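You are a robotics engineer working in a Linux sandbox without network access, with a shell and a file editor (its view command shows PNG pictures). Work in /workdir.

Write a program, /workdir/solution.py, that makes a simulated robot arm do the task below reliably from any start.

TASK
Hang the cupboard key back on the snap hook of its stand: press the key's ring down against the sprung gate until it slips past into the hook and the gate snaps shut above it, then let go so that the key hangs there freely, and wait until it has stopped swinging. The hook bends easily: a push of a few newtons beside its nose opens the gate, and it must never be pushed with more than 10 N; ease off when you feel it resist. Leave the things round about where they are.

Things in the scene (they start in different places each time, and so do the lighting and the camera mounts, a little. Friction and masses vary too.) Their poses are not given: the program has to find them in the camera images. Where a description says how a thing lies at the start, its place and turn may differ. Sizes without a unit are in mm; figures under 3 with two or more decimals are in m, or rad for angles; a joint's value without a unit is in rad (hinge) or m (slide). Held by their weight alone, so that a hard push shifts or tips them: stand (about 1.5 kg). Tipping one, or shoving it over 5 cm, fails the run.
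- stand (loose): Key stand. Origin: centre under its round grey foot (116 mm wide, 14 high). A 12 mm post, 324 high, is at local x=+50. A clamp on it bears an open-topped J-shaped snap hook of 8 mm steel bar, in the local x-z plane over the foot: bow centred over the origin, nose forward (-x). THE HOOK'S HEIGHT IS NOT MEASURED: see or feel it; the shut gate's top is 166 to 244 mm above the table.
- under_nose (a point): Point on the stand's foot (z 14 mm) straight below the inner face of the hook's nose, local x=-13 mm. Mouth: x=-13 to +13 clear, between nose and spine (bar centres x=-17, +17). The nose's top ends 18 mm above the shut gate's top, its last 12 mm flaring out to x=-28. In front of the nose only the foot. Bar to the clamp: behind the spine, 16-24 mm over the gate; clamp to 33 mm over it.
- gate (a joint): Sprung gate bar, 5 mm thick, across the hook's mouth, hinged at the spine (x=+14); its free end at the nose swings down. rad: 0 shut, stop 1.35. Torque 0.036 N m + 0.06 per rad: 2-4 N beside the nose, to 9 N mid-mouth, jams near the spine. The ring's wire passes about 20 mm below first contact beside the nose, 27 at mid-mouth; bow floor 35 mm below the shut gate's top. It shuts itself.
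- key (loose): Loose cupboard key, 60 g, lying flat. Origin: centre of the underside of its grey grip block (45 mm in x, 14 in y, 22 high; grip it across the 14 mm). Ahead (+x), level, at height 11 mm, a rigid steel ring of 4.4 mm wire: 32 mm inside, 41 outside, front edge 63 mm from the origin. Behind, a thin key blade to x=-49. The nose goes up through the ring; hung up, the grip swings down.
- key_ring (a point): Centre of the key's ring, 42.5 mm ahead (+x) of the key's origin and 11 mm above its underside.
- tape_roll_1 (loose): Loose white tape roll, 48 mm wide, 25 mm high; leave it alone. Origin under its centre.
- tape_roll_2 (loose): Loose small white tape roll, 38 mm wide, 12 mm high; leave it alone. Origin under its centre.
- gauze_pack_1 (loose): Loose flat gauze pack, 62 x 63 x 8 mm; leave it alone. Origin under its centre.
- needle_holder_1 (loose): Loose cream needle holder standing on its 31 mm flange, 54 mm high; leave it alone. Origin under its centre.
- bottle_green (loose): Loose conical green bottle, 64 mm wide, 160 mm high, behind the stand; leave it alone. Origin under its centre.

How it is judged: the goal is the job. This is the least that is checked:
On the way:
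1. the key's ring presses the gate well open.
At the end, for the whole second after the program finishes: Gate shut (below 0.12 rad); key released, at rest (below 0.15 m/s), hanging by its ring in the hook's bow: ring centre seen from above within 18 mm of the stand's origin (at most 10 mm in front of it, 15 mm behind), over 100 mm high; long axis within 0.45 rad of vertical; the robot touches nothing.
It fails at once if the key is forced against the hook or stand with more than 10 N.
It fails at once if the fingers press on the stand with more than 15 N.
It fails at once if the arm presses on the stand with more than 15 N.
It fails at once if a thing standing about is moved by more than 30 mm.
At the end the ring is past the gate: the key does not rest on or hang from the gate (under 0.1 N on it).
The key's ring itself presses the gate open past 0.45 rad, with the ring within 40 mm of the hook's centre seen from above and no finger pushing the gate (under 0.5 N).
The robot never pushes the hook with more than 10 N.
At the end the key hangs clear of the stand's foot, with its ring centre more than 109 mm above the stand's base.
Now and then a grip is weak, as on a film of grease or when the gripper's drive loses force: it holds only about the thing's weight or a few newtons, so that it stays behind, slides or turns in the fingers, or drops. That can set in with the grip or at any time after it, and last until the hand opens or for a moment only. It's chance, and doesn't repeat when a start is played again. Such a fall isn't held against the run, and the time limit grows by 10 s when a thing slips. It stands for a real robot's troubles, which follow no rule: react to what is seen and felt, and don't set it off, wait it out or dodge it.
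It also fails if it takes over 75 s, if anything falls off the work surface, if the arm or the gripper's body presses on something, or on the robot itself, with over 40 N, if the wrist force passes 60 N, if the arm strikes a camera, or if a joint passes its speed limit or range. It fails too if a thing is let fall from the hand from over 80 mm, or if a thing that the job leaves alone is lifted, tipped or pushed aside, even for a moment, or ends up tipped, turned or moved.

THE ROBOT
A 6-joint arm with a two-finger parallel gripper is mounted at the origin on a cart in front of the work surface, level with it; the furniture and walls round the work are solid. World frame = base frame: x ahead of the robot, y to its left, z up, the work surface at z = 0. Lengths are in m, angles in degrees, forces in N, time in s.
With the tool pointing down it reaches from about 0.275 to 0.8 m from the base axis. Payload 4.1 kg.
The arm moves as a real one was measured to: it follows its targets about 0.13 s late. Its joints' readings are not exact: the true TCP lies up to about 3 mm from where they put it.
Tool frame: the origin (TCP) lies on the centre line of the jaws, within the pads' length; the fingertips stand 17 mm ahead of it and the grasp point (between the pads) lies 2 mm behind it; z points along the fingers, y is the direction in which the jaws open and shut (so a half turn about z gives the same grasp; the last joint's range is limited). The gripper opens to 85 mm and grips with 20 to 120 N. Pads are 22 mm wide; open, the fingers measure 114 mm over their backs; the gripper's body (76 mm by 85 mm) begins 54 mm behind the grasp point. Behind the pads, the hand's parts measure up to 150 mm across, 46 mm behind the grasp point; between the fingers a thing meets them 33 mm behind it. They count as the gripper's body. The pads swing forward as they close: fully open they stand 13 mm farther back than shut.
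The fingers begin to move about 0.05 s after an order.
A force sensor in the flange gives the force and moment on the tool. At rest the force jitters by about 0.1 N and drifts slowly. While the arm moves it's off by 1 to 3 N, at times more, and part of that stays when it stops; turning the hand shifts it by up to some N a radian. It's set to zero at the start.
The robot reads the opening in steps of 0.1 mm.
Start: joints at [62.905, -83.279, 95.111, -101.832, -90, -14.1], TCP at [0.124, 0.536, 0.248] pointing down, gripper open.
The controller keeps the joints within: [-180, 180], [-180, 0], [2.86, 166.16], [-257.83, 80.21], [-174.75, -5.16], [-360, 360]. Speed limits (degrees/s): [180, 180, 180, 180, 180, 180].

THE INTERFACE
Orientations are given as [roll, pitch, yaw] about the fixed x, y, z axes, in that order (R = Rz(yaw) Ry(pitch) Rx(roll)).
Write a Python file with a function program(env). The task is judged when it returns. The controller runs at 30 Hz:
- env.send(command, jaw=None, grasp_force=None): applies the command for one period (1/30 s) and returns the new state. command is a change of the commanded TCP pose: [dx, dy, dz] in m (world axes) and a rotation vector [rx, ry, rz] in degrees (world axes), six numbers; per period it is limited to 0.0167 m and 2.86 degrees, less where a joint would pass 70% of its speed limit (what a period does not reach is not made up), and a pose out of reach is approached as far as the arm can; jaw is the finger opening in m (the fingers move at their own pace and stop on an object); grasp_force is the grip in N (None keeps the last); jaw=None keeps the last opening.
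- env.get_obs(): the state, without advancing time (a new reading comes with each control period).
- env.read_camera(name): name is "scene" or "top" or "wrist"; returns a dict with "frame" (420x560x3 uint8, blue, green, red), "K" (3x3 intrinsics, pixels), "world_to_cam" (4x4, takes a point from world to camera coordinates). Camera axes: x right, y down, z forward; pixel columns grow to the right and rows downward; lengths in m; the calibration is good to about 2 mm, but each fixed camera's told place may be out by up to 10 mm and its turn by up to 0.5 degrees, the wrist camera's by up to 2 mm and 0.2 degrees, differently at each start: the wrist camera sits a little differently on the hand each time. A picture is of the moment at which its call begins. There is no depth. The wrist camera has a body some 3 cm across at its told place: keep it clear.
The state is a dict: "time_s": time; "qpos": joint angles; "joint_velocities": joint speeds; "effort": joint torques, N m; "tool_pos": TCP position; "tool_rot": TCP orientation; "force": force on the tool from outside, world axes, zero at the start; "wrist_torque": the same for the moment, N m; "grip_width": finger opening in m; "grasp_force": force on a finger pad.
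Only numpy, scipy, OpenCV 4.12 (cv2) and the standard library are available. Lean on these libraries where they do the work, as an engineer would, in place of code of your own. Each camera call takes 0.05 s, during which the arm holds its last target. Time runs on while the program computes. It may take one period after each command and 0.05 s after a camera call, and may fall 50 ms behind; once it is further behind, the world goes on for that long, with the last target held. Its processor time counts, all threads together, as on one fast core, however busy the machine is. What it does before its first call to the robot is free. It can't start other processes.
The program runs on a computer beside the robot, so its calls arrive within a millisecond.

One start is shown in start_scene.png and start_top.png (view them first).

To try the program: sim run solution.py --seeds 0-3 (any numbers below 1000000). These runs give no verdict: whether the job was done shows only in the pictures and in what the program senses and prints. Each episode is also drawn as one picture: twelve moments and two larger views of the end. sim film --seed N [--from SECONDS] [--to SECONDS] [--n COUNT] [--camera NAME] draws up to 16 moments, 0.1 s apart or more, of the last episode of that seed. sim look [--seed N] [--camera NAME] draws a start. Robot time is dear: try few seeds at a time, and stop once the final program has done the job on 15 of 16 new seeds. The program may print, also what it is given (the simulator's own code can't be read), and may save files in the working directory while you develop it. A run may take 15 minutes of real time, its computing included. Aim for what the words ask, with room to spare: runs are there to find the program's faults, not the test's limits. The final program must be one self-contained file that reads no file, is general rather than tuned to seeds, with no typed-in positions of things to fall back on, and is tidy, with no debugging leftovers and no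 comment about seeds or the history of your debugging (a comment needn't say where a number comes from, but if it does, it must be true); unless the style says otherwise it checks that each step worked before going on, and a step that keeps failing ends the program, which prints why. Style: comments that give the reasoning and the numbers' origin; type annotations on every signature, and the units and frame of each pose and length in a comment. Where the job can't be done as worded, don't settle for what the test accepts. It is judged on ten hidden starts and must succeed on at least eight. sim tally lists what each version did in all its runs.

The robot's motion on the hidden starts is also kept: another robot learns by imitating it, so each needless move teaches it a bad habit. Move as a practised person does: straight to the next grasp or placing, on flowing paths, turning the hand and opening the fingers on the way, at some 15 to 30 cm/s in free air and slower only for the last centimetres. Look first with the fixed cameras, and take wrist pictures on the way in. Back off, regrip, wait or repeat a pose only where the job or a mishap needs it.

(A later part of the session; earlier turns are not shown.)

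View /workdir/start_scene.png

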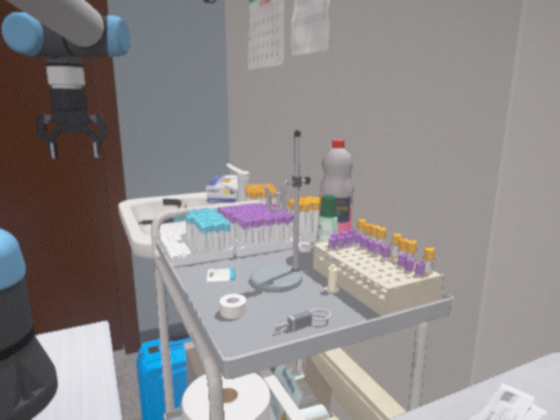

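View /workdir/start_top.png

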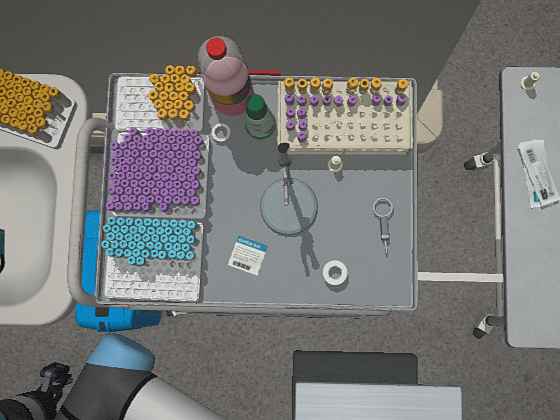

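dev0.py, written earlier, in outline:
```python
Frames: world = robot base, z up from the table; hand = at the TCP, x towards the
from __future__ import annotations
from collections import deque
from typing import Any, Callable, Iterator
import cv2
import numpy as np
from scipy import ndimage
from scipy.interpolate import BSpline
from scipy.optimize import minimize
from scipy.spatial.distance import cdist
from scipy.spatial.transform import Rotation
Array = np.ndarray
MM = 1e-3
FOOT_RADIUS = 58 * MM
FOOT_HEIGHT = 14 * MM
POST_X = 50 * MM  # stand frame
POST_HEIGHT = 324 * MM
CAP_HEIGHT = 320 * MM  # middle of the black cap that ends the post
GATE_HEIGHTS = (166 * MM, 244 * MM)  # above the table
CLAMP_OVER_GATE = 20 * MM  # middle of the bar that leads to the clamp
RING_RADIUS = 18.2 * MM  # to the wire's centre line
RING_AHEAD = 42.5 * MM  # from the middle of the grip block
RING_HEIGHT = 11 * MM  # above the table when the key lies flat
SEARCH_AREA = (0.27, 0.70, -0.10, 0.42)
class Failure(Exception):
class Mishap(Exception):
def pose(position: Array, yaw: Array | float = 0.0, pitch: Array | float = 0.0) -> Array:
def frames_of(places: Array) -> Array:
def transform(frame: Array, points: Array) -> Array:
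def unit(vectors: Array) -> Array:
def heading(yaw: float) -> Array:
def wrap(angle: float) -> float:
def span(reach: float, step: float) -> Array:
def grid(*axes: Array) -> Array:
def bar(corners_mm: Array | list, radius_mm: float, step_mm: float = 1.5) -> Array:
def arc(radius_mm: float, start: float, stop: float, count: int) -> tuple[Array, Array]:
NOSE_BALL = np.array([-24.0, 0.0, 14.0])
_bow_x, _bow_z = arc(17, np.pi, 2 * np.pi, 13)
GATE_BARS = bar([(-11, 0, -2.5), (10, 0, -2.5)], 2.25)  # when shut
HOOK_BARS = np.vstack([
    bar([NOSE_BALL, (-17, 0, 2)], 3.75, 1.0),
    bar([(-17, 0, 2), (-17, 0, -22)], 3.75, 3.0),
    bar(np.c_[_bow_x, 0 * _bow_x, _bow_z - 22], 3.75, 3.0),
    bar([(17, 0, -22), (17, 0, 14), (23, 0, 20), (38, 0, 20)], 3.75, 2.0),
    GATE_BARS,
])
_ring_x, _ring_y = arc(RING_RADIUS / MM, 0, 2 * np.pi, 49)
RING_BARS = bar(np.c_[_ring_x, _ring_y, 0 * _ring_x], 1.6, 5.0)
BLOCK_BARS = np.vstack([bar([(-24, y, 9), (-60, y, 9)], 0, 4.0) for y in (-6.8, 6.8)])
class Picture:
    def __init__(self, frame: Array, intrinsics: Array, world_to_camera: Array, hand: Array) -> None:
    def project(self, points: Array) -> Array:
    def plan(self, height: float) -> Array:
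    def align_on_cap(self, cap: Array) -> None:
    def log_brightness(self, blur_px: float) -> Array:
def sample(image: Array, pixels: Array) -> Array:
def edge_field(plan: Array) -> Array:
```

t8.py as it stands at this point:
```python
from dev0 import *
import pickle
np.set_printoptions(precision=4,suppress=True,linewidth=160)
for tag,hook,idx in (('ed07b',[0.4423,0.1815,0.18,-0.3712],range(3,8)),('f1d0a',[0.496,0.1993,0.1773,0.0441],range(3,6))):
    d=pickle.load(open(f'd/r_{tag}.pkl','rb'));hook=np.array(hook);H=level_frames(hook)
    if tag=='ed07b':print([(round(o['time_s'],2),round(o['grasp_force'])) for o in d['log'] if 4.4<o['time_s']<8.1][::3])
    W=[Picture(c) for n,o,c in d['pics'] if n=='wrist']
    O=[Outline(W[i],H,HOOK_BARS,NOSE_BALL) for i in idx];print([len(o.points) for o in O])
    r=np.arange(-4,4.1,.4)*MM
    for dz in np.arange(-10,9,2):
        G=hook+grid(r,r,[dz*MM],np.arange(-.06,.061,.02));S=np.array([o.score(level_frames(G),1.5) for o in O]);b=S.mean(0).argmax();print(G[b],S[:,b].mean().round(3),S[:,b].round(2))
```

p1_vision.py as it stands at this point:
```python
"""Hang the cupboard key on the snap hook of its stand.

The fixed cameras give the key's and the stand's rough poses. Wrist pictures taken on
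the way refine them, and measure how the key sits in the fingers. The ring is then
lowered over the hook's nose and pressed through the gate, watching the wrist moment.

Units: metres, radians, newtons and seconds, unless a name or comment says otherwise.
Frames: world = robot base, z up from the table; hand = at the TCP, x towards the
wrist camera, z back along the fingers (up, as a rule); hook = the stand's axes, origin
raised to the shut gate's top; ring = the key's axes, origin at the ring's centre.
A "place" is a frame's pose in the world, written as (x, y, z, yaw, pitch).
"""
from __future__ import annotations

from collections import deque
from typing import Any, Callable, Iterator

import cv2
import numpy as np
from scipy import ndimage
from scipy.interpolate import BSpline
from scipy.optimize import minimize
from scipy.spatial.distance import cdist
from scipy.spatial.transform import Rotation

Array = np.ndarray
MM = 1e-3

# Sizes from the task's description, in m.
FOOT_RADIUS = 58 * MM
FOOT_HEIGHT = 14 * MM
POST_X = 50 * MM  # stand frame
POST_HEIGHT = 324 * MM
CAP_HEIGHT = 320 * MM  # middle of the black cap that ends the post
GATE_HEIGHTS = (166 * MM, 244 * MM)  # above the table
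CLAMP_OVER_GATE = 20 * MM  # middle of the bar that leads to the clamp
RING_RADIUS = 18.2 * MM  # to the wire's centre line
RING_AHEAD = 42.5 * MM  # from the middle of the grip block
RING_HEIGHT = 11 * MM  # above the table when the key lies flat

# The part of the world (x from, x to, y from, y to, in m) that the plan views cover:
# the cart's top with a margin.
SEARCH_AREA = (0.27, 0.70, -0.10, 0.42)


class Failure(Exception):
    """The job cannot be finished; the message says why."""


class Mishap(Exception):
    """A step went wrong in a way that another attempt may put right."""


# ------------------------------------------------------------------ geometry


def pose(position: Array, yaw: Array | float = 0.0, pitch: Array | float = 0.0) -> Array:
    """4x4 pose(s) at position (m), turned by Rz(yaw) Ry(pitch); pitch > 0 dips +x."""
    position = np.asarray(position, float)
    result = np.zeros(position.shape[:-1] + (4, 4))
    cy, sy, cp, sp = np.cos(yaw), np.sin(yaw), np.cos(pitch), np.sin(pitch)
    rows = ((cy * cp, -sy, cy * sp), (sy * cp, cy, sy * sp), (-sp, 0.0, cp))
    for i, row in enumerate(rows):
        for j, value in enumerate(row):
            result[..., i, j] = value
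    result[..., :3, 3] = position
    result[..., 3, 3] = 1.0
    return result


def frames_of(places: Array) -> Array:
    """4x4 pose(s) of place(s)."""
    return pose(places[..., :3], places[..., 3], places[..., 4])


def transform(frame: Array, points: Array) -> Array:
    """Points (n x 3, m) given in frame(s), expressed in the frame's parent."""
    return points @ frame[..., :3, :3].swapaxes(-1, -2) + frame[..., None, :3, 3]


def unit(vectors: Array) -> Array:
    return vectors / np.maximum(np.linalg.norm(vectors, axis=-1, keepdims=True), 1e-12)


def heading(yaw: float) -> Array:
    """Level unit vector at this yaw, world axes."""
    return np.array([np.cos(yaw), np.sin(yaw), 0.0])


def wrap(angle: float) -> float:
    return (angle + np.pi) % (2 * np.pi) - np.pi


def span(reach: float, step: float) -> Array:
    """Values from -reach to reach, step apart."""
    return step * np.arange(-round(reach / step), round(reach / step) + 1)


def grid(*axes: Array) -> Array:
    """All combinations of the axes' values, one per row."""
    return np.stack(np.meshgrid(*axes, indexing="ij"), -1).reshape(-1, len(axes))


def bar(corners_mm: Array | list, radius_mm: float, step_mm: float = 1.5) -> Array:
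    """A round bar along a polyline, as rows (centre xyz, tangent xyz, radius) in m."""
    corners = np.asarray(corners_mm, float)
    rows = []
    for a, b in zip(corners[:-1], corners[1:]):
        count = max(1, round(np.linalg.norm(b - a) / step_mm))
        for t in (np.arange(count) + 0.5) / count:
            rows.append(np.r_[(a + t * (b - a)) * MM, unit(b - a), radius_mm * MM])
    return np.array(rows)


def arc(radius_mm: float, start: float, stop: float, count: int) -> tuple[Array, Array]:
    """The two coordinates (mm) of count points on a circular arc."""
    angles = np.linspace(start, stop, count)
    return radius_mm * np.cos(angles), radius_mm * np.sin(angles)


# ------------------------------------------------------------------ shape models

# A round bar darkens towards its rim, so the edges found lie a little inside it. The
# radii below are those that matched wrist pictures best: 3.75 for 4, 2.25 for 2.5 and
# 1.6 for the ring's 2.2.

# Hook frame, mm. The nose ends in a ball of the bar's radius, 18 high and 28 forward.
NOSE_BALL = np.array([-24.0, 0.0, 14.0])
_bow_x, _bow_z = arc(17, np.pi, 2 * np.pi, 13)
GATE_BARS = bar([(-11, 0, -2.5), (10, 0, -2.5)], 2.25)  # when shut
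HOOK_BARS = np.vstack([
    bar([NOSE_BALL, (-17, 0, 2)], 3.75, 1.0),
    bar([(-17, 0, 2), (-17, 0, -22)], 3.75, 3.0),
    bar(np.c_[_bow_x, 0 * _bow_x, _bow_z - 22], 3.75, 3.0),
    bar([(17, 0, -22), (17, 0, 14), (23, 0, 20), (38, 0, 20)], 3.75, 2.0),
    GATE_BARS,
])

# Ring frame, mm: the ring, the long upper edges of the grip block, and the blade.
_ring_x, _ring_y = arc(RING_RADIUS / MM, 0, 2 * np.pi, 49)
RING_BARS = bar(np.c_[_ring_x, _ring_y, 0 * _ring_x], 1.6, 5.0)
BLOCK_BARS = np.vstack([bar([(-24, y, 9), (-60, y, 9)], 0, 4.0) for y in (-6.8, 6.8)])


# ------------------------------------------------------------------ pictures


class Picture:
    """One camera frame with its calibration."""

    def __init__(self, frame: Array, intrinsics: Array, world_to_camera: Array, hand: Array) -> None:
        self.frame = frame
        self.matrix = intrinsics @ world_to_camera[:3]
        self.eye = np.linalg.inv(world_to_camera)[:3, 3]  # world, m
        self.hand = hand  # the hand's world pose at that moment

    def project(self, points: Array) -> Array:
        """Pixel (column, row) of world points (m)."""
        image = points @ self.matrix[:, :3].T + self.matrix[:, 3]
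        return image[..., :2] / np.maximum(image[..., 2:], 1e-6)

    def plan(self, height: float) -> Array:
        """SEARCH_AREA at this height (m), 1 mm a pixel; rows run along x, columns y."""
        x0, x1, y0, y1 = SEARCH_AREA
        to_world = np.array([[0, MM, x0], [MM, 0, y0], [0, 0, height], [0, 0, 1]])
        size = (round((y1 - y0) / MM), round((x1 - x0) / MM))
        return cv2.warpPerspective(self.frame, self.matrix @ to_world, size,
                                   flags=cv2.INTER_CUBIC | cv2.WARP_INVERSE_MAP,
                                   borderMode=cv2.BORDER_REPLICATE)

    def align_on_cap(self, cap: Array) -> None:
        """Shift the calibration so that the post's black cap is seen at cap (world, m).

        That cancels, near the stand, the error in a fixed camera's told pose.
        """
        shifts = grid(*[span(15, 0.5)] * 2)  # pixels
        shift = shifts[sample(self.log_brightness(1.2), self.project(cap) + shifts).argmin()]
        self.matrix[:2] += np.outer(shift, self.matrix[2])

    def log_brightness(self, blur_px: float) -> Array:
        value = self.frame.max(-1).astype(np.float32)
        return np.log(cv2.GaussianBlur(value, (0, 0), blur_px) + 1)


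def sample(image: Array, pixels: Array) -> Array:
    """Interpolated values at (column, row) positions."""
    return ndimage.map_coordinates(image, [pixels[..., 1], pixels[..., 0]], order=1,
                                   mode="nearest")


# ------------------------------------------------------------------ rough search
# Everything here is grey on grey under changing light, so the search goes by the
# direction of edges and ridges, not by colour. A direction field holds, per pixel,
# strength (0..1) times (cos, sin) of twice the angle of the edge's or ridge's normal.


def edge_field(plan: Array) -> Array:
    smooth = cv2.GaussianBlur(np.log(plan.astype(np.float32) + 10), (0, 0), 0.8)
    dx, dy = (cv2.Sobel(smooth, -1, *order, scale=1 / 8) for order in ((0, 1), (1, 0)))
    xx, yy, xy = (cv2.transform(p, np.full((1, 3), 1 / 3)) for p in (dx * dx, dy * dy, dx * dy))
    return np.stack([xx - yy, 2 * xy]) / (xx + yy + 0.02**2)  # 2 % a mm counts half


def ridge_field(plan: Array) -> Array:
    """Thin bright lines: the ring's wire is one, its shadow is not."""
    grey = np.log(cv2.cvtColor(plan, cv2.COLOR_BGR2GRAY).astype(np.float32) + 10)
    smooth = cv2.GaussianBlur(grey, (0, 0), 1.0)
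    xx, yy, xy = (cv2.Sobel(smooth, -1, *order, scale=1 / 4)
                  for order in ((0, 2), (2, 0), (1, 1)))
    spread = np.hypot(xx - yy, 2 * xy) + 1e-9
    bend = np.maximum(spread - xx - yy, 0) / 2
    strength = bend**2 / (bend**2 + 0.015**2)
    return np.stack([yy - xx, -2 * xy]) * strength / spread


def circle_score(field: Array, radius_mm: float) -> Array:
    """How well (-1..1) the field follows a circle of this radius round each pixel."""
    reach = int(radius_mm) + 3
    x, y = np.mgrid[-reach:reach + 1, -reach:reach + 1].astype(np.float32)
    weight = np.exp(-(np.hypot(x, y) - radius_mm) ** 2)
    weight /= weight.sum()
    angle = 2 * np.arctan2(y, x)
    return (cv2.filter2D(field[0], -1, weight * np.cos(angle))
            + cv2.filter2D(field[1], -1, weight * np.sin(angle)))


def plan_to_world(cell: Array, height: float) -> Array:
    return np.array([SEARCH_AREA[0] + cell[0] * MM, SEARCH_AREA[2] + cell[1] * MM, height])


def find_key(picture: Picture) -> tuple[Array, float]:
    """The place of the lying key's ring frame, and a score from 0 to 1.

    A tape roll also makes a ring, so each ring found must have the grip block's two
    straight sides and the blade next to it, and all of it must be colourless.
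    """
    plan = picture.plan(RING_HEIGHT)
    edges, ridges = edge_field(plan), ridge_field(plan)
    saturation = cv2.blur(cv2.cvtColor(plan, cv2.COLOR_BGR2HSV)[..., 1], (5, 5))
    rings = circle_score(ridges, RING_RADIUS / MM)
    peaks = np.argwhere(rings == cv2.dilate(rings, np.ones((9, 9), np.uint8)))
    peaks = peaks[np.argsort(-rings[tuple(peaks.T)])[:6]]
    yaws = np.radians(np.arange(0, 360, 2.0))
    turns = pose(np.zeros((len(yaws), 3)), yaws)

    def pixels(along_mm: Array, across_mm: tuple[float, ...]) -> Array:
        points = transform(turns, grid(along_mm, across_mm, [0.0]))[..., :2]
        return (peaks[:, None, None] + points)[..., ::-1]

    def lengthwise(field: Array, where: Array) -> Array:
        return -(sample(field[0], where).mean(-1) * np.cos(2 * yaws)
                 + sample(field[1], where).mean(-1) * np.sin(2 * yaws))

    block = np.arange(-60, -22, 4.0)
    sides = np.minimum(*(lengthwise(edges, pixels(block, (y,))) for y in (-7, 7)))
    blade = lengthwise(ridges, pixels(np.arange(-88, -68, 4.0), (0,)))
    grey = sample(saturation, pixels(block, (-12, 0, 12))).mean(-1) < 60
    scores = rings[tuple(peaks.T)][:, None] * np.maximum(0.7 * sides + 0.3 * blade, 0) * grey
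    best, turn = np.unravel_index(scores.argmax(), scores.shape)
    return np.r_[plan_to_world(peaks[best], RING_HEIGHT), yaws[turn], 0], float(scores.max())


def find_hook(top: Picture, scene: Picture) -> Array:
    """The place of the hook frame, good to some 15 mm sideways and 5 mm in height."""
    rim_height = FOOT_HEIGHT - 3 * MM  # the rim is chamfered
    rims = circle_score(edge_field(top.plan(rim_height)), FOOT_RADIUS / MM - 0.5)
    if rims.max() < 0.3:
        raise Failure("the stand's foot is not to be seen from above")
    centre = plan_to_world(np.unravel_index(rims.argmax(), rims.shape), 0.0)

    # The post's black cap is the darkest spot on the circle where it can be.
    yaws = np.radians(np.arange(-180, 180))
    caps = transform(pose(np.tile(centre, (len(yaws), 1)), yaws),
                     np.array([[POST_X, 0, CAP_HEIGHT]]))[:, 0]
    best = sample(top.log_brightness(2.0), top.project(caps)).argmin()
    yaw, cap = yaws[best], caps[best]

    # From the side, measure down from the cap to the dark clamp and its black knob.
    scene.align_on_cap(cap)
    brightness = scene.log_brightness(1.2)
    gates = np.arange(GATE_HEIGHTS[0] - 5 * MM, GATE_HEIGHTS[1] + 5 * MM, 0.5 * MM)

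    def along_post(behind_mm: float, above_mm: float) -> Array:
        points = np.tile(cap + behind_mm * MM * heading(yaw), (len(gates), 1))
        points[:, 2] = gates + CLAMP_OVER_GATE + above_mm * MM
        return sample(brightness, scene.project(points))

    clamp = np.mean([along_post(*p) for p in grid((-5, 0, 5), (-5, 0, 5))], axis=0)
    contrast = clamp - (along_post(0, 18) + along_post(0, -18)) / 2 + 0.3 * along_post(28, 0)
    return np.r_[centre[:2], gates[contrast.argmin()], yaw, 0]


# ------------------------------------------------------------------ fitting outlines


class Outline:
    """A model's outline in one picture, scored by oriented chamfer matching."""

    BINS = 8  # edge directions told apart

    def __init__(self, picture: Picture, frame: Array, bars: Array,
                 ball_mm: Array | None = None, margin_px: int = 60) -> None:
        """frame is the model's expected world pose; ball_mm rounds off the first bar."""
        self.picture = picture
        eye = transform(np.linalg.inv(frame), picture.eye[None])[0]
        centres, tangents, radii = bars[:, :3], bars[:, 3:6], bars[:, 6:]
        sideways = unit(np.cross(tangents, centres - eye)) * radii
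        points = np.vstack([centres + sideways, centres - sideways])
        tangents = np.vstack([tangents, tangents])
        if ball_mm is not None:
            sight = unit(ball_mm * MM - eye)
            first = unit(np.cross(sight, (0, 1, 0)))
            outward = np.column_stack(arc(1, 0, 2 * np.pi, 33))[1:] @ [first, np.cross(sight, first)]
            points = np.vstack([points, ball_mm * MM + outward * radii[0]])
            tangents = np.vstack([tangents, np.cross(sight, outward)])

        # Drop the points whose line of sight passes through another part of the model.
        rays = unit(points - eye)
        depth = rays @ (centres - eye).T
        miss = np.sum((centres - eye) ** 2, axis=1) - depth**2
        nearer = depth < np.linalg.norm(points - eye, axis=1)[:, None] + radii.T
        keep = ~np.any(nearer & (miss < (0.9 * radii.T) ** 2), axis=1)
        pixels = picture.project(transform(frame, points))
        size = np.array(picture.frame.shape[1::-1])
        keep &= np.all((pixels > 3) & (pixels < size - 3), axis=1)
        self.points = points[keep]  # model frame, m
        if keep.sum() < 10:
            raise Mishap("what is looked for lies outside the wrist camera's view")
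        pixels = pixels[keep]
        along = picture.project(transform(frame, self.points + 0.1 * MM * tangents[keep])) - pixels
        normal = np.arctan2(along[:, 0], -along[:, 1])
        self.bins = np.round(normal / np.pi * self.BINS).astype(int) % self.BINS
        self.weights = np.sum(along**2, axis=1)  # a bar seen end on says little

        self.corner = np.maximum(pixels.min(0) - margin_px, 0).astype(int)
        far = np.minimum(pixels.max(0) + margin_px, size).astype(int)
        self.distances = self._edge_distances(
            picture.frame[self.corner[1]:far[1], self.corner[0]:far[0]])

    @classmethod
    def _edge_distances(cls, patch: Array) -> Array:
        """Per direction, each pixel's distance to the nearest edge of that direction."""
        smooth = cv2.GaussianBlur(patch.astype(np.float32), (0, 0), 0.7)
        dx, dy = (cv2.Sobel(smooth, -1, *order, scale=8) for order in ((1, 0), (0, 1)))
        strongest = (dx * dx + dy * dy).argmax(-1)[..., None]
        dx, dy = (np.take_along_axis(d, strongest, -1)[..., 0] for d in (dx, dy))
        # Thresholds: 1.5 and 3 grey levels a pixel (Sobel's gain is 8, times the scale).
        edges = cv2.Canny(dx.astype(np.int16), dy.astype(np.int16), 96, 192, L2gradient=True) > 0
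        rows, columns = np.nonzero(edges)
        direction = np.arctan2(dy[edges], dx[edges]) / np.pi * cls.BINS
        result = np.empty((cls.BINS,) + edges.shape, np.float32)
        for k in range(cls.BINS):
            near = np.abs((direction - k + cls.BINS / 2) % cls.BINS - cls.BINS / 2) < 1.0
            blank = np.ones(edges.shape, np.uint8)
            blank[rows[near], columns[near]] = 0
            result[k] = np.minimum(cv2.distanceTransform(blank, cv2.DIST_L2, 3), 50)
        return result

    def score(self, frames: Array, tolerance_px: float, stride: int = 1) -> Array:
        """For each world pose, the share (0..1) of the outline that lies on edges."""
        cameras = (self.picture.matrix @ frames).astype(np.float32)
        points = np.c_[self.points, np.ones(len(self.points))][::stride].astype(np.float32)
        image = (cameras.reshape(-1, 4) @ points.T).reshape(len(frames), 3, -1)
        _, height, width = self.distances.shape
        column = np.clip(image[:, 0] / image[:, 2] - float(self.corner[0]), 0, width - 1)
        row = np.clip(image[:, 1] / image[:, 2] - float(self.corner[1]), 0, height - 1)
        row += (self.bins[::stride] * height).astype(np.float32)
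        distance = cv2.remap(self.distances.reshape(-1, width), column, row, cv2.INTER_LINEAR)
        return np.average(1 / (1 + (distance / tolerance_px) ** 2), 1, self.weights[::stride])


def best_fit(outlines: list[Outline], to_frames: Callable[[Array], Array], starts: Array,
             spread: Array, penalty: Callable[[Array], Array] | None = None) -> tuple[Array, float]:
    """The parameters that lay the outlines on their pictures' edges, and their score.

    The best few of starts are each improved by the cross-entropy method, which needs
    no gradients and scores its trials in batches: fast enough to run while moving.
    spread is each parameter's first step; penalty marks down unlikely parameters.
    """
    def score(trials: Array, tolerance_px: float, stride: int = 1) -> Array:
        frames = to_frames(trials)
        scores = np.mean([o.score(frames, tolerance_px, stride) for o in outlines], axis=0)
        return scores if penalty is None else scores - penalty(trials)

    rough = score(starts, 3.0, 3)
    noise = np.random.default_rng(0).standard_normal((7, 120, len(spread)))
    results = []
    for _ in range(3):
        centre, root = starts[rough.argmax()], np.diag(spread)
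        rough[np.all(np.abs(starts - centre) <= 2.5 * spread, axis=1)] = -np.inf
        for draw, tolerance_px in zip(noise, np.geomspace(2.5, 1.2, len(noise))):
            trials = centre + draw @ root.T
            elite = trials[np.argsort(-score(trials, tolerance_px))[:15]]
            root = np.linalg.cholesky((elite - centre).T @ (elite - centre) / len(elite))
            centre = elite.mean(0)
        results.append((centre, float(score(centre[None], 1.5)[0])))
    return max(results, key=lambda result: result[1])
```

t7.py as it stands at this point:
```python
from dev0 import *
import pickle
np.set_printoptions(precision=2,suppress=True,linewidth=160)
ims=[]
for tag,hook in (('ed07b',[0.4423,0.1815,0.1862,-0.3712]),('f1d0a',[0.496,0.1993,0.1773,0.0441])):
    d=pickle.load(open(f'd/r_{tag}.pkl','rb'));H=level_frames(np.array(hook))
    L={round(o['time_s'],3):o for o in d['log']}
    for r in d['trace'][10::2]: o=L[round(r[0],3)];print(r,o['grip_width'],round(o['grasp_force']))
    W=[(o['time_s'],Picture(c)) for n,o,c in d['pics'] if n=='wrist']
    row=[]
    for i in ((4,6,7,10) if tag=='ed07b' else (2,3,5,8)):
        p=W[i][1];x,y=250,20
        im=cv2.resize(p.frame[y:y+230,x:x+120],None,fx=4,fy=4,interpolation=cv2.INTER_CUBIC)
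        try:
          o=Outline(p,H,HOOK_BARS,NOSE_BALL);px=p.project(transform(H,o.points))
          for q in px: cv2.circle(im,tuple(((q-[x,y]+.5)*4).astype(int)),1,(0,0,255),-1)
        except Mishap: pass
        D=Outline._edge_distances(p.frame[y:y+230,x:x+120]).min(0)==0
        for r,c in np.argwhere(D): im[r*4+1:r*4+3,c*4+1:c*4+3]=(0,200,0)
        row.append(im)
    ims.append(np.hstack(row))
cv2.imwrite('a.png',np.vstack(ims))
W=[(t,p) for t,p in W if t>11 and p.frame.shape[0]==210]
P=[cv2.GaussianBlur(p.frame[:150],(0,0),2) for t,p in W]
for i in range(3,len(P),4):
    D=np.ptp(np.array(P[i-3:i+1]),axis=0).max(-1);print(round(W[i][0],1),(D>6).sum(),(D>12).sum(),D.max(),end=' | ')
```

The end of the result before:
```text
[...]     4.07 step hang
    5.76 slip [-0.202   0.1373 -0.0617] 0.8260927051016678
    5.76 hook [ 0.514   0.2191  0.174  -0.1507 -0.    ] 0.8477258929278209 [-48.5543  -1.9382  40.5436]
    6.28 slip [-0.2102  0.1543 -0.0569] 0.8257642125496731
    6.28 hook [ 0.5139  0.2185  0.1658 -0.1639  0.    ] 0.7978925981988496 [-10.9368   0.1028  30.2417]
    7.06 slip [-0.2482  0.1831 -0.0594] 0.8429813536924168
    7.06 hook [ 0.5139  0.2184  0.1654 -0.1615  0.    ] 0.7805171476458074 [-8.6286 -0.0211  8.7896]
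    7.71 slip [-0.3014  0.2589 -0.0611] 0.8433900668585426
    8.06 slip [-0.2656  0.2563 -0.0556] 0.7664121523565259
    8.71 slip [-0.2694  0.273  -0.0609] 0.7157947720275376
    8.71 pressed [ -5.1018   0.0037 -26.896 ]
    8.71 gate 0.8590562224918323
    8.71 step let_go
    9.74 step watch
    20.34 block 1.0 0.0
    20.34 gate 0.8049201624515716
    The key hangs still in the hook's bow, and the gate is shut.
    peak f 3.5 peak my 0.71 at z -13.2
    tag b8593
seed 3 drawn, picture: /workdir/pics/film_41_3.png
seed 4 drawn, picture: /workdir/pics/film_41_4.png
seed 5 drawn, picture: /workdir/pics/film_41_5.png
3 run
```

```bash
cd /workdir; cat > t10.py <<'E'
from dev0 import *
import pickle,sys
np.set_printoptions(precision=2,suppress=True,linewidth=170)
def hand(o):
    T=pose(o['tool_pos']);T[:3,:3]=(Rotation.from_euler('xyz',o['tool_rot'],degrees=True)*HAND_TO_TOOL).as_matrix();return T
rows=[]
for tag in('ed07b','9aaed','24fc3','b8593'):
    d=pickle.load(open(f'd/r_{tag}.pkl','rb'));print(tag)
    W=[(o,Picture(c['frame'],c['K'],c['world_to_cam'],hand(o))) for n,o,c in d['pics'] if n=='wrist'];row=[]
    for o,p in W[2:9]:
        h=np.array([.043,0,-.012,0]);f=lambda r:p.hand@pose(r[...,:3],0.,r[...,3]);O=Outline(p,f(h),RING_BARS)
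        r,s=best_fit([O],f,h+grid(span(.002,.0005),span(.001,.0005),span(.005,.001),[0]),np.array([.0005,.0003,.001,1e-6]))
        r2,s2=best_fit([O],f,h+grid(span(.002,.0005),span(.001,.0005),span(.005,.001),span(.1,.05)),np.array([.0005,.0003,.001,.03]))
        print(o['time_s'],r*1000,round(s,2),r2*[1000,1000,1000,1],round(s2,2),round(o['grasp_force']))
        if len(row)<3:
            x,y=255,130;im=cv2.resize(p.frame[y:y+120,x:x+120],None,fx=4,fy=4,interpolation=cv2.INTER_CUBIC)
            for q in p.project(transform(f(r),O.points)): cv2.circle(im,tuple(((q-[x,y]+.5)*4).astype(int)),1,(0,0,255),-1)
            row.append(im)
    rows.append(np.vstack(row))
    T=d['trace'];print(np.c_[T[:,3],T[:,1],T[:,4],T[:,6],T[:,8]-T[:6,8].mean()][T[:,3]<6][::2].T)
cv2.imwrite('a.png',np.hstack(rows))
E
python3 t10.py
```

View /workdir/a.png

```text
ed07b
4.6083 [ 43.94  -0.26 -12.05   0.  ] 0.91 [ 43.84  -0.36 -12.98   0.07] 0.92 99
6.9 [ 43.73   0.25 -12.29   0.  ] 0.92 [ 43.64   0.19 -12.69   0.02] 0.92 98
7.4167 [ 43.66   0.21 -12.35   0.  ] 0.93 [ 43.61   0.14 -12.76   0.02] 0.94 98
8.1333 [ 43.63   0.16 -12.52   0.  ] 0.95 [ 43.57   0.12 -12.92   0.02] 0.95 98
8.7833 [ 43.62   0.13 -12.48   0.  ] 0.93 [ 43.54   0.09 -12.99   0.03] 0.93 98
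9.1667 [ 43.62   0.19 -12.62  -0.  ] 0.92 [ 43.5    0.11 -13.37   0.04] 0.93 98
9.7833 [ 43.52   0.14 -12.96   0.  ] 0.77 [ 43.38   0.07 -13.93   0.06] 0.78 98
[[  5.85   4.64   3.16   1.55  -0.1   -1.67  -3.27  -4.9   -6.51  -8.58  -9.77 -11.3  -12.97 -14.7  -17.73 -18.91 -20.35 -21.87 -23.44 -24.73 -26.08]
 [ -8.74  -8.71  -8.72  -8.72  -8.73  -8.7   -8.71  -8.72  -8.72  -8.75  -8.75  -8.81  -8.88  -8.96  -9.13  -9.    -8.84  -8.57  -8.2   -7.28  -6.41]
 [  0.05   0.62  -0.35  -0.59   0.36  -0.74  -0.45  -0.84  -0.45  -0.08  -0.74  -0.42  -0.47  -0.56  -0.98  -1.65  -2.42  -3.44  -4.41  -0.22   0.27]
 [  0.26   0.65   0.92   0.2   -0.43   1.75   2.01   2.13   3.12   2.75   2.75   3.43   2.79   3.41   2.83   2.61   2.74   0.99  -0.53   0.54   0.2 ]
 [  0.02   0.01   0.     0.     0.02   0.02   0.03  -0.1   -0.12  -0.07  -0.03   0.     0.06   0.12   0.32   0.35   0.53   0.77   1.23   0.02   0.01]]
9aaed
4.2167 [42.9   0.3  -9.88  0.  ] 0.77 [ 42.42   0.02 -12.91   0.19] 0.79 99
5.9333 [ 42.35   0.02 -10.41   0.  ] 0.73 [ 42.5   -0.21 -10.89   0.05] 0.73 98
6.45 [ 42.53   0.01 -10.23   0.  ] 0.72 [ 42.38  -0.21 -11.23   0.04] 0.72 98
7.2333 [ 42.29   0.07 -10.82   0.  ] 0.71 [42.64  0.23 -9.66 -0.03] 0.72 98
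7.8833 [ 42.56   0.09 -10.15  -0.  ] 0.71 [42.82  0.29 -8.88 -0.05] 0.72 98
8.2667 [ 42.28   0.05 -10.76  -0.  ] 0.75 [ 42.32   0.07 -10.6   -0.01] 0.75 98
8.8833 [ 42.39   0.08 -11.12   0.  ] 0.62 [42.75  0.32 -9.58 -0.07] 0.63 98
[[  2.     1.01   0.07  -0.65  -1.19  -1.83  -2.86  -4.21  -5.75  -8.21  -9.27 -10.65 -12.25 -13.98 -17.43 -18.61 -19.75 -21.18 -22.61 -24.01 -25.41]
 [ -9.89  -9.85  -9.75  -9.54  -9.24  -8.95  -8.79  -8.69  -8.68  -8.77  -8.77  -8.8   -8.87  -8.99  -9.42  -9.39  -9.    -8.68  -8.2   -7.58  -6.83]
 [ -1.26  -1.17  -1.42  -0.64  -0.66  -0.77  -1.03  -0.69  -0.63  -0.5   -1.01  -0.96  -1.38  -1.96  -2.89  -0.62  -0.24  -0.07  -0.41  -0.16  -0.59]
 [  1.22   1.92   1.99   1.2    2.07   2.72   2.74   2.48   3.19   2.95   3.6    2.96   2.17   2.5    1.38  -0.19   0.17  -0.34  -0.12   0.61   0.06]
 [  0.04   0.07   0.09   0.1    0.11   0.13   0.08  -0.07  -0.04   0.04   0.06   0.11   0.21   0.33   0.82   0.07   0.02   0.02   0.01   0.01   0.02]]
24fc3
4.075 [ 42.73   0.04 -13.97   0.  ] 0.88 [ 42.52  -0.13 -15.47   0.09] 0.92 99
5.7917 [ 42.5    0.02 -14.25   0.  ] 0.86 [ 42.47   0.01 -14.34   0.01] 0.86 98
6.3083 [ 42.51  -0.03 -14.29   0.  ] 0.87 [ 42.5   -0.04 -14.39   0.01] 0.87 98
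7.0583 [ 42.55   0.02 -14.16   0.  ] 0.9 [ 42.57  -0.01 -14.87   0.06] 0.91 98
7.7083 [ 42.65   0.08 -13.86   0.  ] 0.88 [ 42.66   0.08 -13.81  -0.  ] 0.88 98
8.0917 [ 42.5   -0.01 -14.14  -0.  ] 0.87 [ 42.55   0.03 -13.54  -0.03] 0.88 98
8.7083 [ 42.55   0.05 -14.18  -0.  ] 0.75 [ 42.56   0.08 -13.85  -0.03] 0.75 98
[[  5.57   4.4    2.92   1.41  -0.13  -1.74  -3.34  -4.97  -6.62  -8.69  -9.87 -11.39 -13.06 -14.82 -16.76 -18.09 -19.64 -21.25 -22.94 -24.57 -26.05]
 [ -8.77  -8.73  -8.73  -8.69  -8.65  -8.65  -8.63  -8.66  -8.7   -8.75  -8.75  -8.81  -8.88  -9.    -9.08  -9.06  -8.76  -8.31  -7.82  -7.19  -6.39]
 [  0.36   0.13   1.31  -0.14  -1.1   -0.47  -0.4   -0.56   0.26   0.25   0.42  -1.1   -1.15  -2.25  -1.93  -3.22  -0.3   -0.68  -0.5   -0.48  -0.31]
 [  0.58   0.8    1.09   1.93   1.8    2.     2.71   2.97   3.63   2.64   2.58   3.14   3.39   1.94   1.82   1.49   0.54   0.31   0.3    0.1   -0.06]
 [ -0.01  -0.01  -0.01  -0.03   0.02  -0.04  -0.11  -0.06  -0.04   0.03   0.06   0.11   0.18   0.36   0.63   0.95  -0.04  -0.01   0.02  -0.01   0.  ]]
b8593
4.0167 [ 42.53  -0.38 -15.38  -0.  ] 0.82 [ 42.46  -0.56 -15.47   0.22] 0.85 99
5.7083 [ 42.8   -0.17 -11.7    0.  ] 0.9 [ 42.83  -0.14 -11.52  -0.01] 0.9 98
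6.225 [ 42.71  -0.3  -12.29  -0.  ] 0.86 [ 42.39  -0.58 -14.05   0.08] 0.87 98
7.0083 [ 42.56  -0.43 -12.85   0.  ] 0.86 [ 42.4   -0.56 -13.57   0.03] 0.87 98
7.6583 [ 42.56  -0.44 -12.76  -0.  ] 0.88 [ 42.44  -0.52 -13.25   0.02] 0.88 98
8.0083 [ 42.96   0.04 -11.41   0.  ] 0.8 [ 42.47  -0.59 -14.19   0.09] 0.81 98
8.6583 [ 42.62  -0.36 -12.53   0.  ] 0.75 [ 42.52  -0.48 -13.35   0.04] 0.75 98
[[  5.47   3.91   2.21   0.45  -1.32  -3.03  -4.71  -6.39  -8.67  -9.88 -11.45 -13.23 -16.31 -17.38 -18.7  -20.19 -21.69 -23.18 -24.65 -26.01]
 [ -8.63  -8.63  -8.61  -8.6   -8.62  -8.65  -8.69  -8.74  -8.93  -8.95  -9.05  -9.23  -9.13  -9.06  -8.92  -8.72  -8.37  -7.88  -7.22  -6.35]
 [ -0.75  -0.61  -0.4    0.75  -0.21  -0.97  -0.64  -1.08  -1.9   -1.94  -2.12  -3.09   0.33  -0.3    0.13   0.09   0.54   0.42   0.22   1.1 ]
 [  2.44   2.12   2.84   1.58   2.56   3.1    2.42   2.6    2.87   1.82   2.28   0.91   0.56   0.62  -0.29  -0.21   0.42  -1.02  -0.35   1.08]
 [  0.02   0.03  -0.11  -0.15  -0.05  -0.02   0.01   0.07   0.29   0.31   0.56   0.9    0.03   0.02   0.    -0.    -0.01   0.01  -0.03  -0.26]]
```

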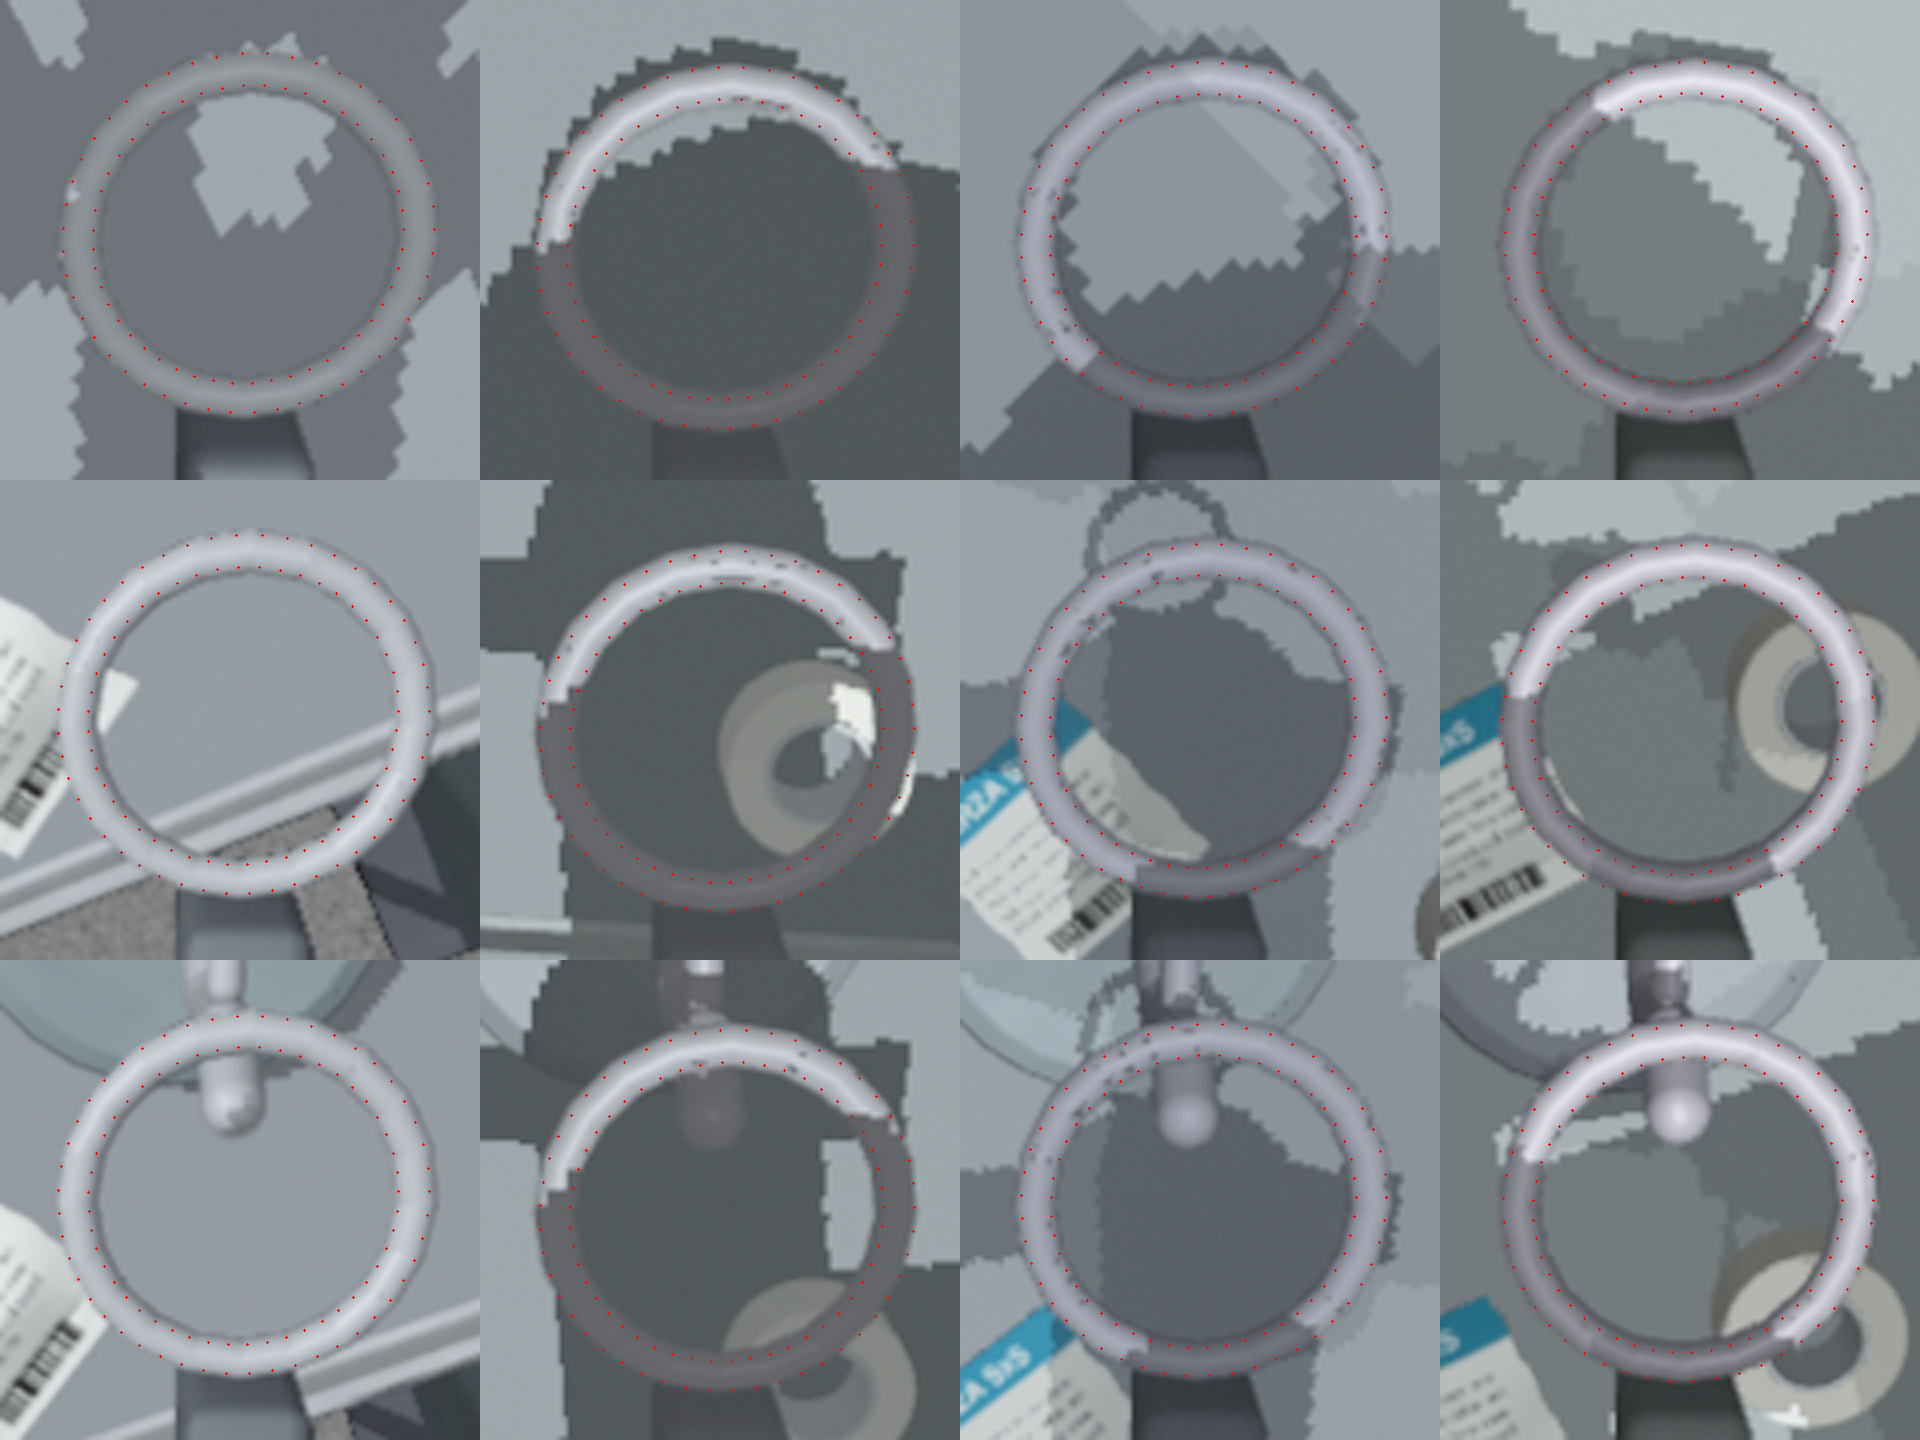

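```bash
cd /workdir; cat > t11.py <<'E'
from dev0 import *
import dev0,pickle,sys,inspect,textwrap
np.set_printoptions(precision=1,suppress=True,linewidth=170)
def hand(o):
    T=pose(o['tool_pos']);T[:3,:3]=(Rotation.from_euler('xyz',o['tool_rot'],degrees=True)*HAND_TO_TOOL).as_matrix();return T
def pics(d):
    W=[]
    for n,o,c in d['pics']:
        if n!='wrist':continue
        pv=[l for l in d['log'] if l['time_s']<o['time_s']-1e-6][-1];h=hand(o);e=h+(hand(pv)-h)*EXPOSURE/2/max(o['time_s']-pv['time_s'],PERIOD)
        W.append(Picture(c['frame'],c['K'],c['world_to_cam']@h@np.linalg.inv(e),e))
    return W
if __name__=='__main__':
 src=textwrap.dedent(inspect.getsource(Outline._edge_distances)).replace('@classmethod\n','')
 D={t:pics(pickle.load(open(f'd/r_{t}.pkl','rb'))) for t in('ed07b','9aaed','24fc3','b8593')}
 print(np.std(D['9aaed'][4].frame[190:200,300:320].astype(float),axis=(0,1)))
 HK=dict(zip(D,([0.4413,0.1805,0.1759,-0.3608,0],[0.4859,0.1969,0.1748,0.0722,0],[0.5253,0.262,0.1691,0.2696,0],[0.5139,0.2184,0.1654,-0.1615,0])))
 for name,rep in dict(base=[],low=[('96, 192','48, 96')],log=[('patch.astype(np.float32)','130*np.log(patch.astype(np.float32)+5)'),('96, 192','64, 128')],logsharp=[('patch.astype(np.float32)','130*np.log(patch.astype(np.float32)+5)'),('96, 192','80, 160'),('0.7)','0.4)')]).items():
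  s=src
  for a,b in rep:s=s.replace(a,b)
  g=dict(vars(dev0));exec(s,g);Outline._edge_distances=classmethod(g['_edge_distances']);print(name)
  for t,W in D.items():
    h0=np.array(HK[t]);out=[]
    for idx in((3,4),(3,4,5),(3,4,5,6)):
        O=[Outline(W[i],frames_of(h0),HOOK_BARS,NOSE_BALL) for i in idx]
        h,sc=best_fit(O,frames_of,h0+grid(span(.003,.001),span(.003,.001),span(.008,.002),[0],[0]),np.array([MM,MM,1.5*MM,.03,1e-6]));out.append(((h-h0)[:3]*1000,'%.2f'%sc))
    R=[]
    for p in W[2:9]:
        h=np.array([.043,0,-.012]);f=lambda r:p.hand@pose(r);r,s=best_fit([Outline(p,f(h),RING_BARS)],f,h+grid(span(.002,.0005),span(.001,.0005),span(.005,.001)),np.array([.0005,.0003,.001]));R.append(r[2]*1000)
    G=[Outline(p,frames_of(h0),GATE_BARS,margin_px=15).score(frames_of(h0+grid([0],span(1.5*MM,.25*MM),[0],[0],[0])),1.5).max()*10 for p in W[4:10]]
    print(' ',t,*[x for o in out for x in o],np.array(R),np.array(G))
E
python3 t11.py
```

```text
[0.6 0.7 0.7]
base
  ed07b [0. 0. 0.] 0.80 [ 0.  0. -0.] 0.80 [ 1.5 -0.   4.3] 0.80 [-12.  -12.3 -12.4 -12.5 -12.5 -12.6 -12.9] [9.1 8.3 7.5 6.5 8.3 8.4]
  9aaed [-1.2 -0.4 -3.6] 0.85 [0. 0. 0.] 0.84 [ 0.1  0.  -0.1] 0.83 [ -9.9 -10.4 -10.3 -10.8  -9.9 -10.7 -10.9] [8.7 8.8 6.7 5.7 9.  7.9]
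  24fc3 [-0.1  0.   0.5] 0.82 [ 0.   0.  -0.1] 0.81 [ 0.   0.1 -0.1] 0.80 [-14.  -14.3 -14.3 -14.2 -13.9 -14.1 -14.3] [8.8 8.  6.9 5.9 8.9 8.5]
  b8593 [0.  0.1 0.2] 0.80 [0.  0.  0.4] 0.78 [0.9 0.1 3. ] 0.77 [-15.3 -11.7 -12.4 -12.9 -12.8 -11.4 -12.5] [7.9 7.8 7.  8.5 8.5 8.5]
low
  ed07b [0. 0. 0.] 0.80 [0.  0.  0.1] 0.80 [ 1.5 -0.   4.3] 0.80 [-12.  -12.3 -12.4 -12.5 -12.5 -12.7 -13.1] [9.1 8.3 7.5 6.5 8.3 8.4]
  9aaed [-1.2 -0.4 -3.6] 0.85 [0. 0. 0.] 0.84 [ 0.1  0.  -0.1] 0.83 [ -9.9 -10.2 -10.2 -10.5  -9.9 -10.8 -10.5] [8.7 8.8 6.7 5.7 9.  7.9]
  24fc3 [-0.1  0.   0.5] 0.82 [ 0.   0.  -0.1] 0.81 [ 0.   0.1 -0.1] 0.80 [-14.  -14.3 -14.3 -14.2 -13.9 -14.1 -14.3] [8.8 8.  6.9 5.9 8.9 8.5]
  b8593 [0.  0.1 0.2] 0.80 [0.  0.  0.4] 0.78 [0.9 0.1 3. ] 0.77 [-15.4 -11.7 -12.3 -12.9 -12.7 -11.4 -12.5] [7.9 7.8 7.  8.5 8.5 8.5]
log
  ed07b [-0.   0.1 -0.6] 0.80 [1.5 0.  5. ] 0.80 [1.5 0.  4.5] 0.80 [-12.4 -12.3 -12.5 -12.6 -12.6 -12.8 -13.2] [8.9 8.4 7.5 6.8 8.3 8.3]
  9aaed [-1.2 -0.3 -3.9] 0.85 [-1.2 -0.3 -4.1] 0.84 [-1.2 -0.3 -4. ] 0.82 [ -9.9 -10.7 -10.5 -11.6  -9.5 -10.7 -10. ] [8.5 8.7 7.  5.7 8.9 7.7]
  24fc3 [-0.8 -0.3 -2.7] 0.83 [-0.8 -0.4 -3.3] 0.82 [-0.9 -0.3 -3.3] 0.81 [-14.1 -14.2 -14.2 -14.2 -14.  -14.1 -14.2] [8.9 8.  7.1 6.1 8.8 8.6]
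  b8593 [-0.2  0.   0.1] 0.80 [-0.4 -1.  -0.7] 0.79 [-0.5 -0.7 -1.1] 0.78 [-14.2 -11.8 -12.3 -13.  -13.1 -12.7 -12.6] [8.1 7.6 6.9 8.7 8.7 8.7]
logsharp
  ed07b [-0.1  0.1 -2.1] 0.83 [-0.1  0.1 -1.7] 0.83 [-0.1  0.1 -1.6] 0.83 [-12.7 -12.8 -12.7 -12.7 -12.3 -12.2 -13.3] [9.1 8.8 7.4 6.9 8.5 8.5]
  9aaed [-0.2  0.2  0.6] 0.85 [-0.1  0.1 -0.4] 0.85 [ 0.   0.2 -0.4] 0.84 [-13.1 -11.9 -11.3 -12.9 -12.6 -10.9  -9.2] [8.8 8.4 7.2 5.9 8.9 8.7]
  24fc3 [-0.9 -0.3 -3.6] 0.85 [-0.8 -0.3 -3.2] 0.84 [-0.8 -0.2 -2.8] 0.84 [-14.2 -13.9 -14.6 -14.2 -14.  -13.9 -14. ] [9.2 8.1 7.  6.6 8.9 9. ]
  b8593 [0.  0.  1.3] 0.83 [ 0.3 -0.   1.4] 0.82 [-0.5 -0.8 -1. ] 0.81 [-13.8 -12.2 -12.7 -13.6 -13.3 -13.1 -12.7] [8.4 7.7 7.2 8.9 8.6 8.9]
```

```bash
cd /workdir; cat > t12.py <<'E'
from t11 import *
D={t:pics(pickle.load(open(f'd/r_{t}.pkl','rb'))) for t in('ed07b','9aaed','24fc3','b8593')}
HK=dict(zip(D,([0.4407,0.1806,0.1737,-0.3608,0],[0.4859,0.1969,0.1748,0.0722,0],[0.5253,0.262,0.1691,0.2696,0],[0.5149,0.2185,0.1689,-0.1615,0])))
def gate(p,h0):
    out=[]
    for a in(0,.35,.7):
        B=bar([(14-25*np.cos(a),0,-2.5-25*np.sin(a)),(14-5*np.cos(a),0,-2.5-5*np.sin(a))],2.25)
        out.append(Outline(p,frames_of(h0),B,margin_px=15).score(frames_of(h0+grid([0],span(.5*MM,.25*MM),[0],[0],[0])),1.5).max()*10)
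    return np.array(out)
for t,W in D.items():
    h0=np.array(HK[t]);print(t,*[gate(p,h0) for p in W[5:10]],gate(W[40],h0))
E
python3 t12.py
```

```text
ed07b [8.3 8.5 8.7] [7.3 8.6 8.3] [4.3 6.1 7.7] [8.1 8.2 7.1] [8.4 8.1 7.9] [7.9 7.9 7.9]
9aaed [8.7 9.1 7.2] [6.8 8.3 8.7] [4.5 7.3 9.2] [9.  8.  6.2] [8.1 8.2 7.5] [8.8 8.  7.6]
24fc3 [8.1 8.9 7.9] [7.2 8.5 8.5] [4.9 7.2 9.1] [8.9 8.6 6.3] [8.6 8.5 8.1] [8.4 8.7 8. ]
b8593 [7.3 8.1 7.9] [6.9 7.6 9. ] [8.5 8.6 6.9] [8.5 7.7 5.6] [8.7 8.7 8.2] [8.1 8.3 8. ]
```

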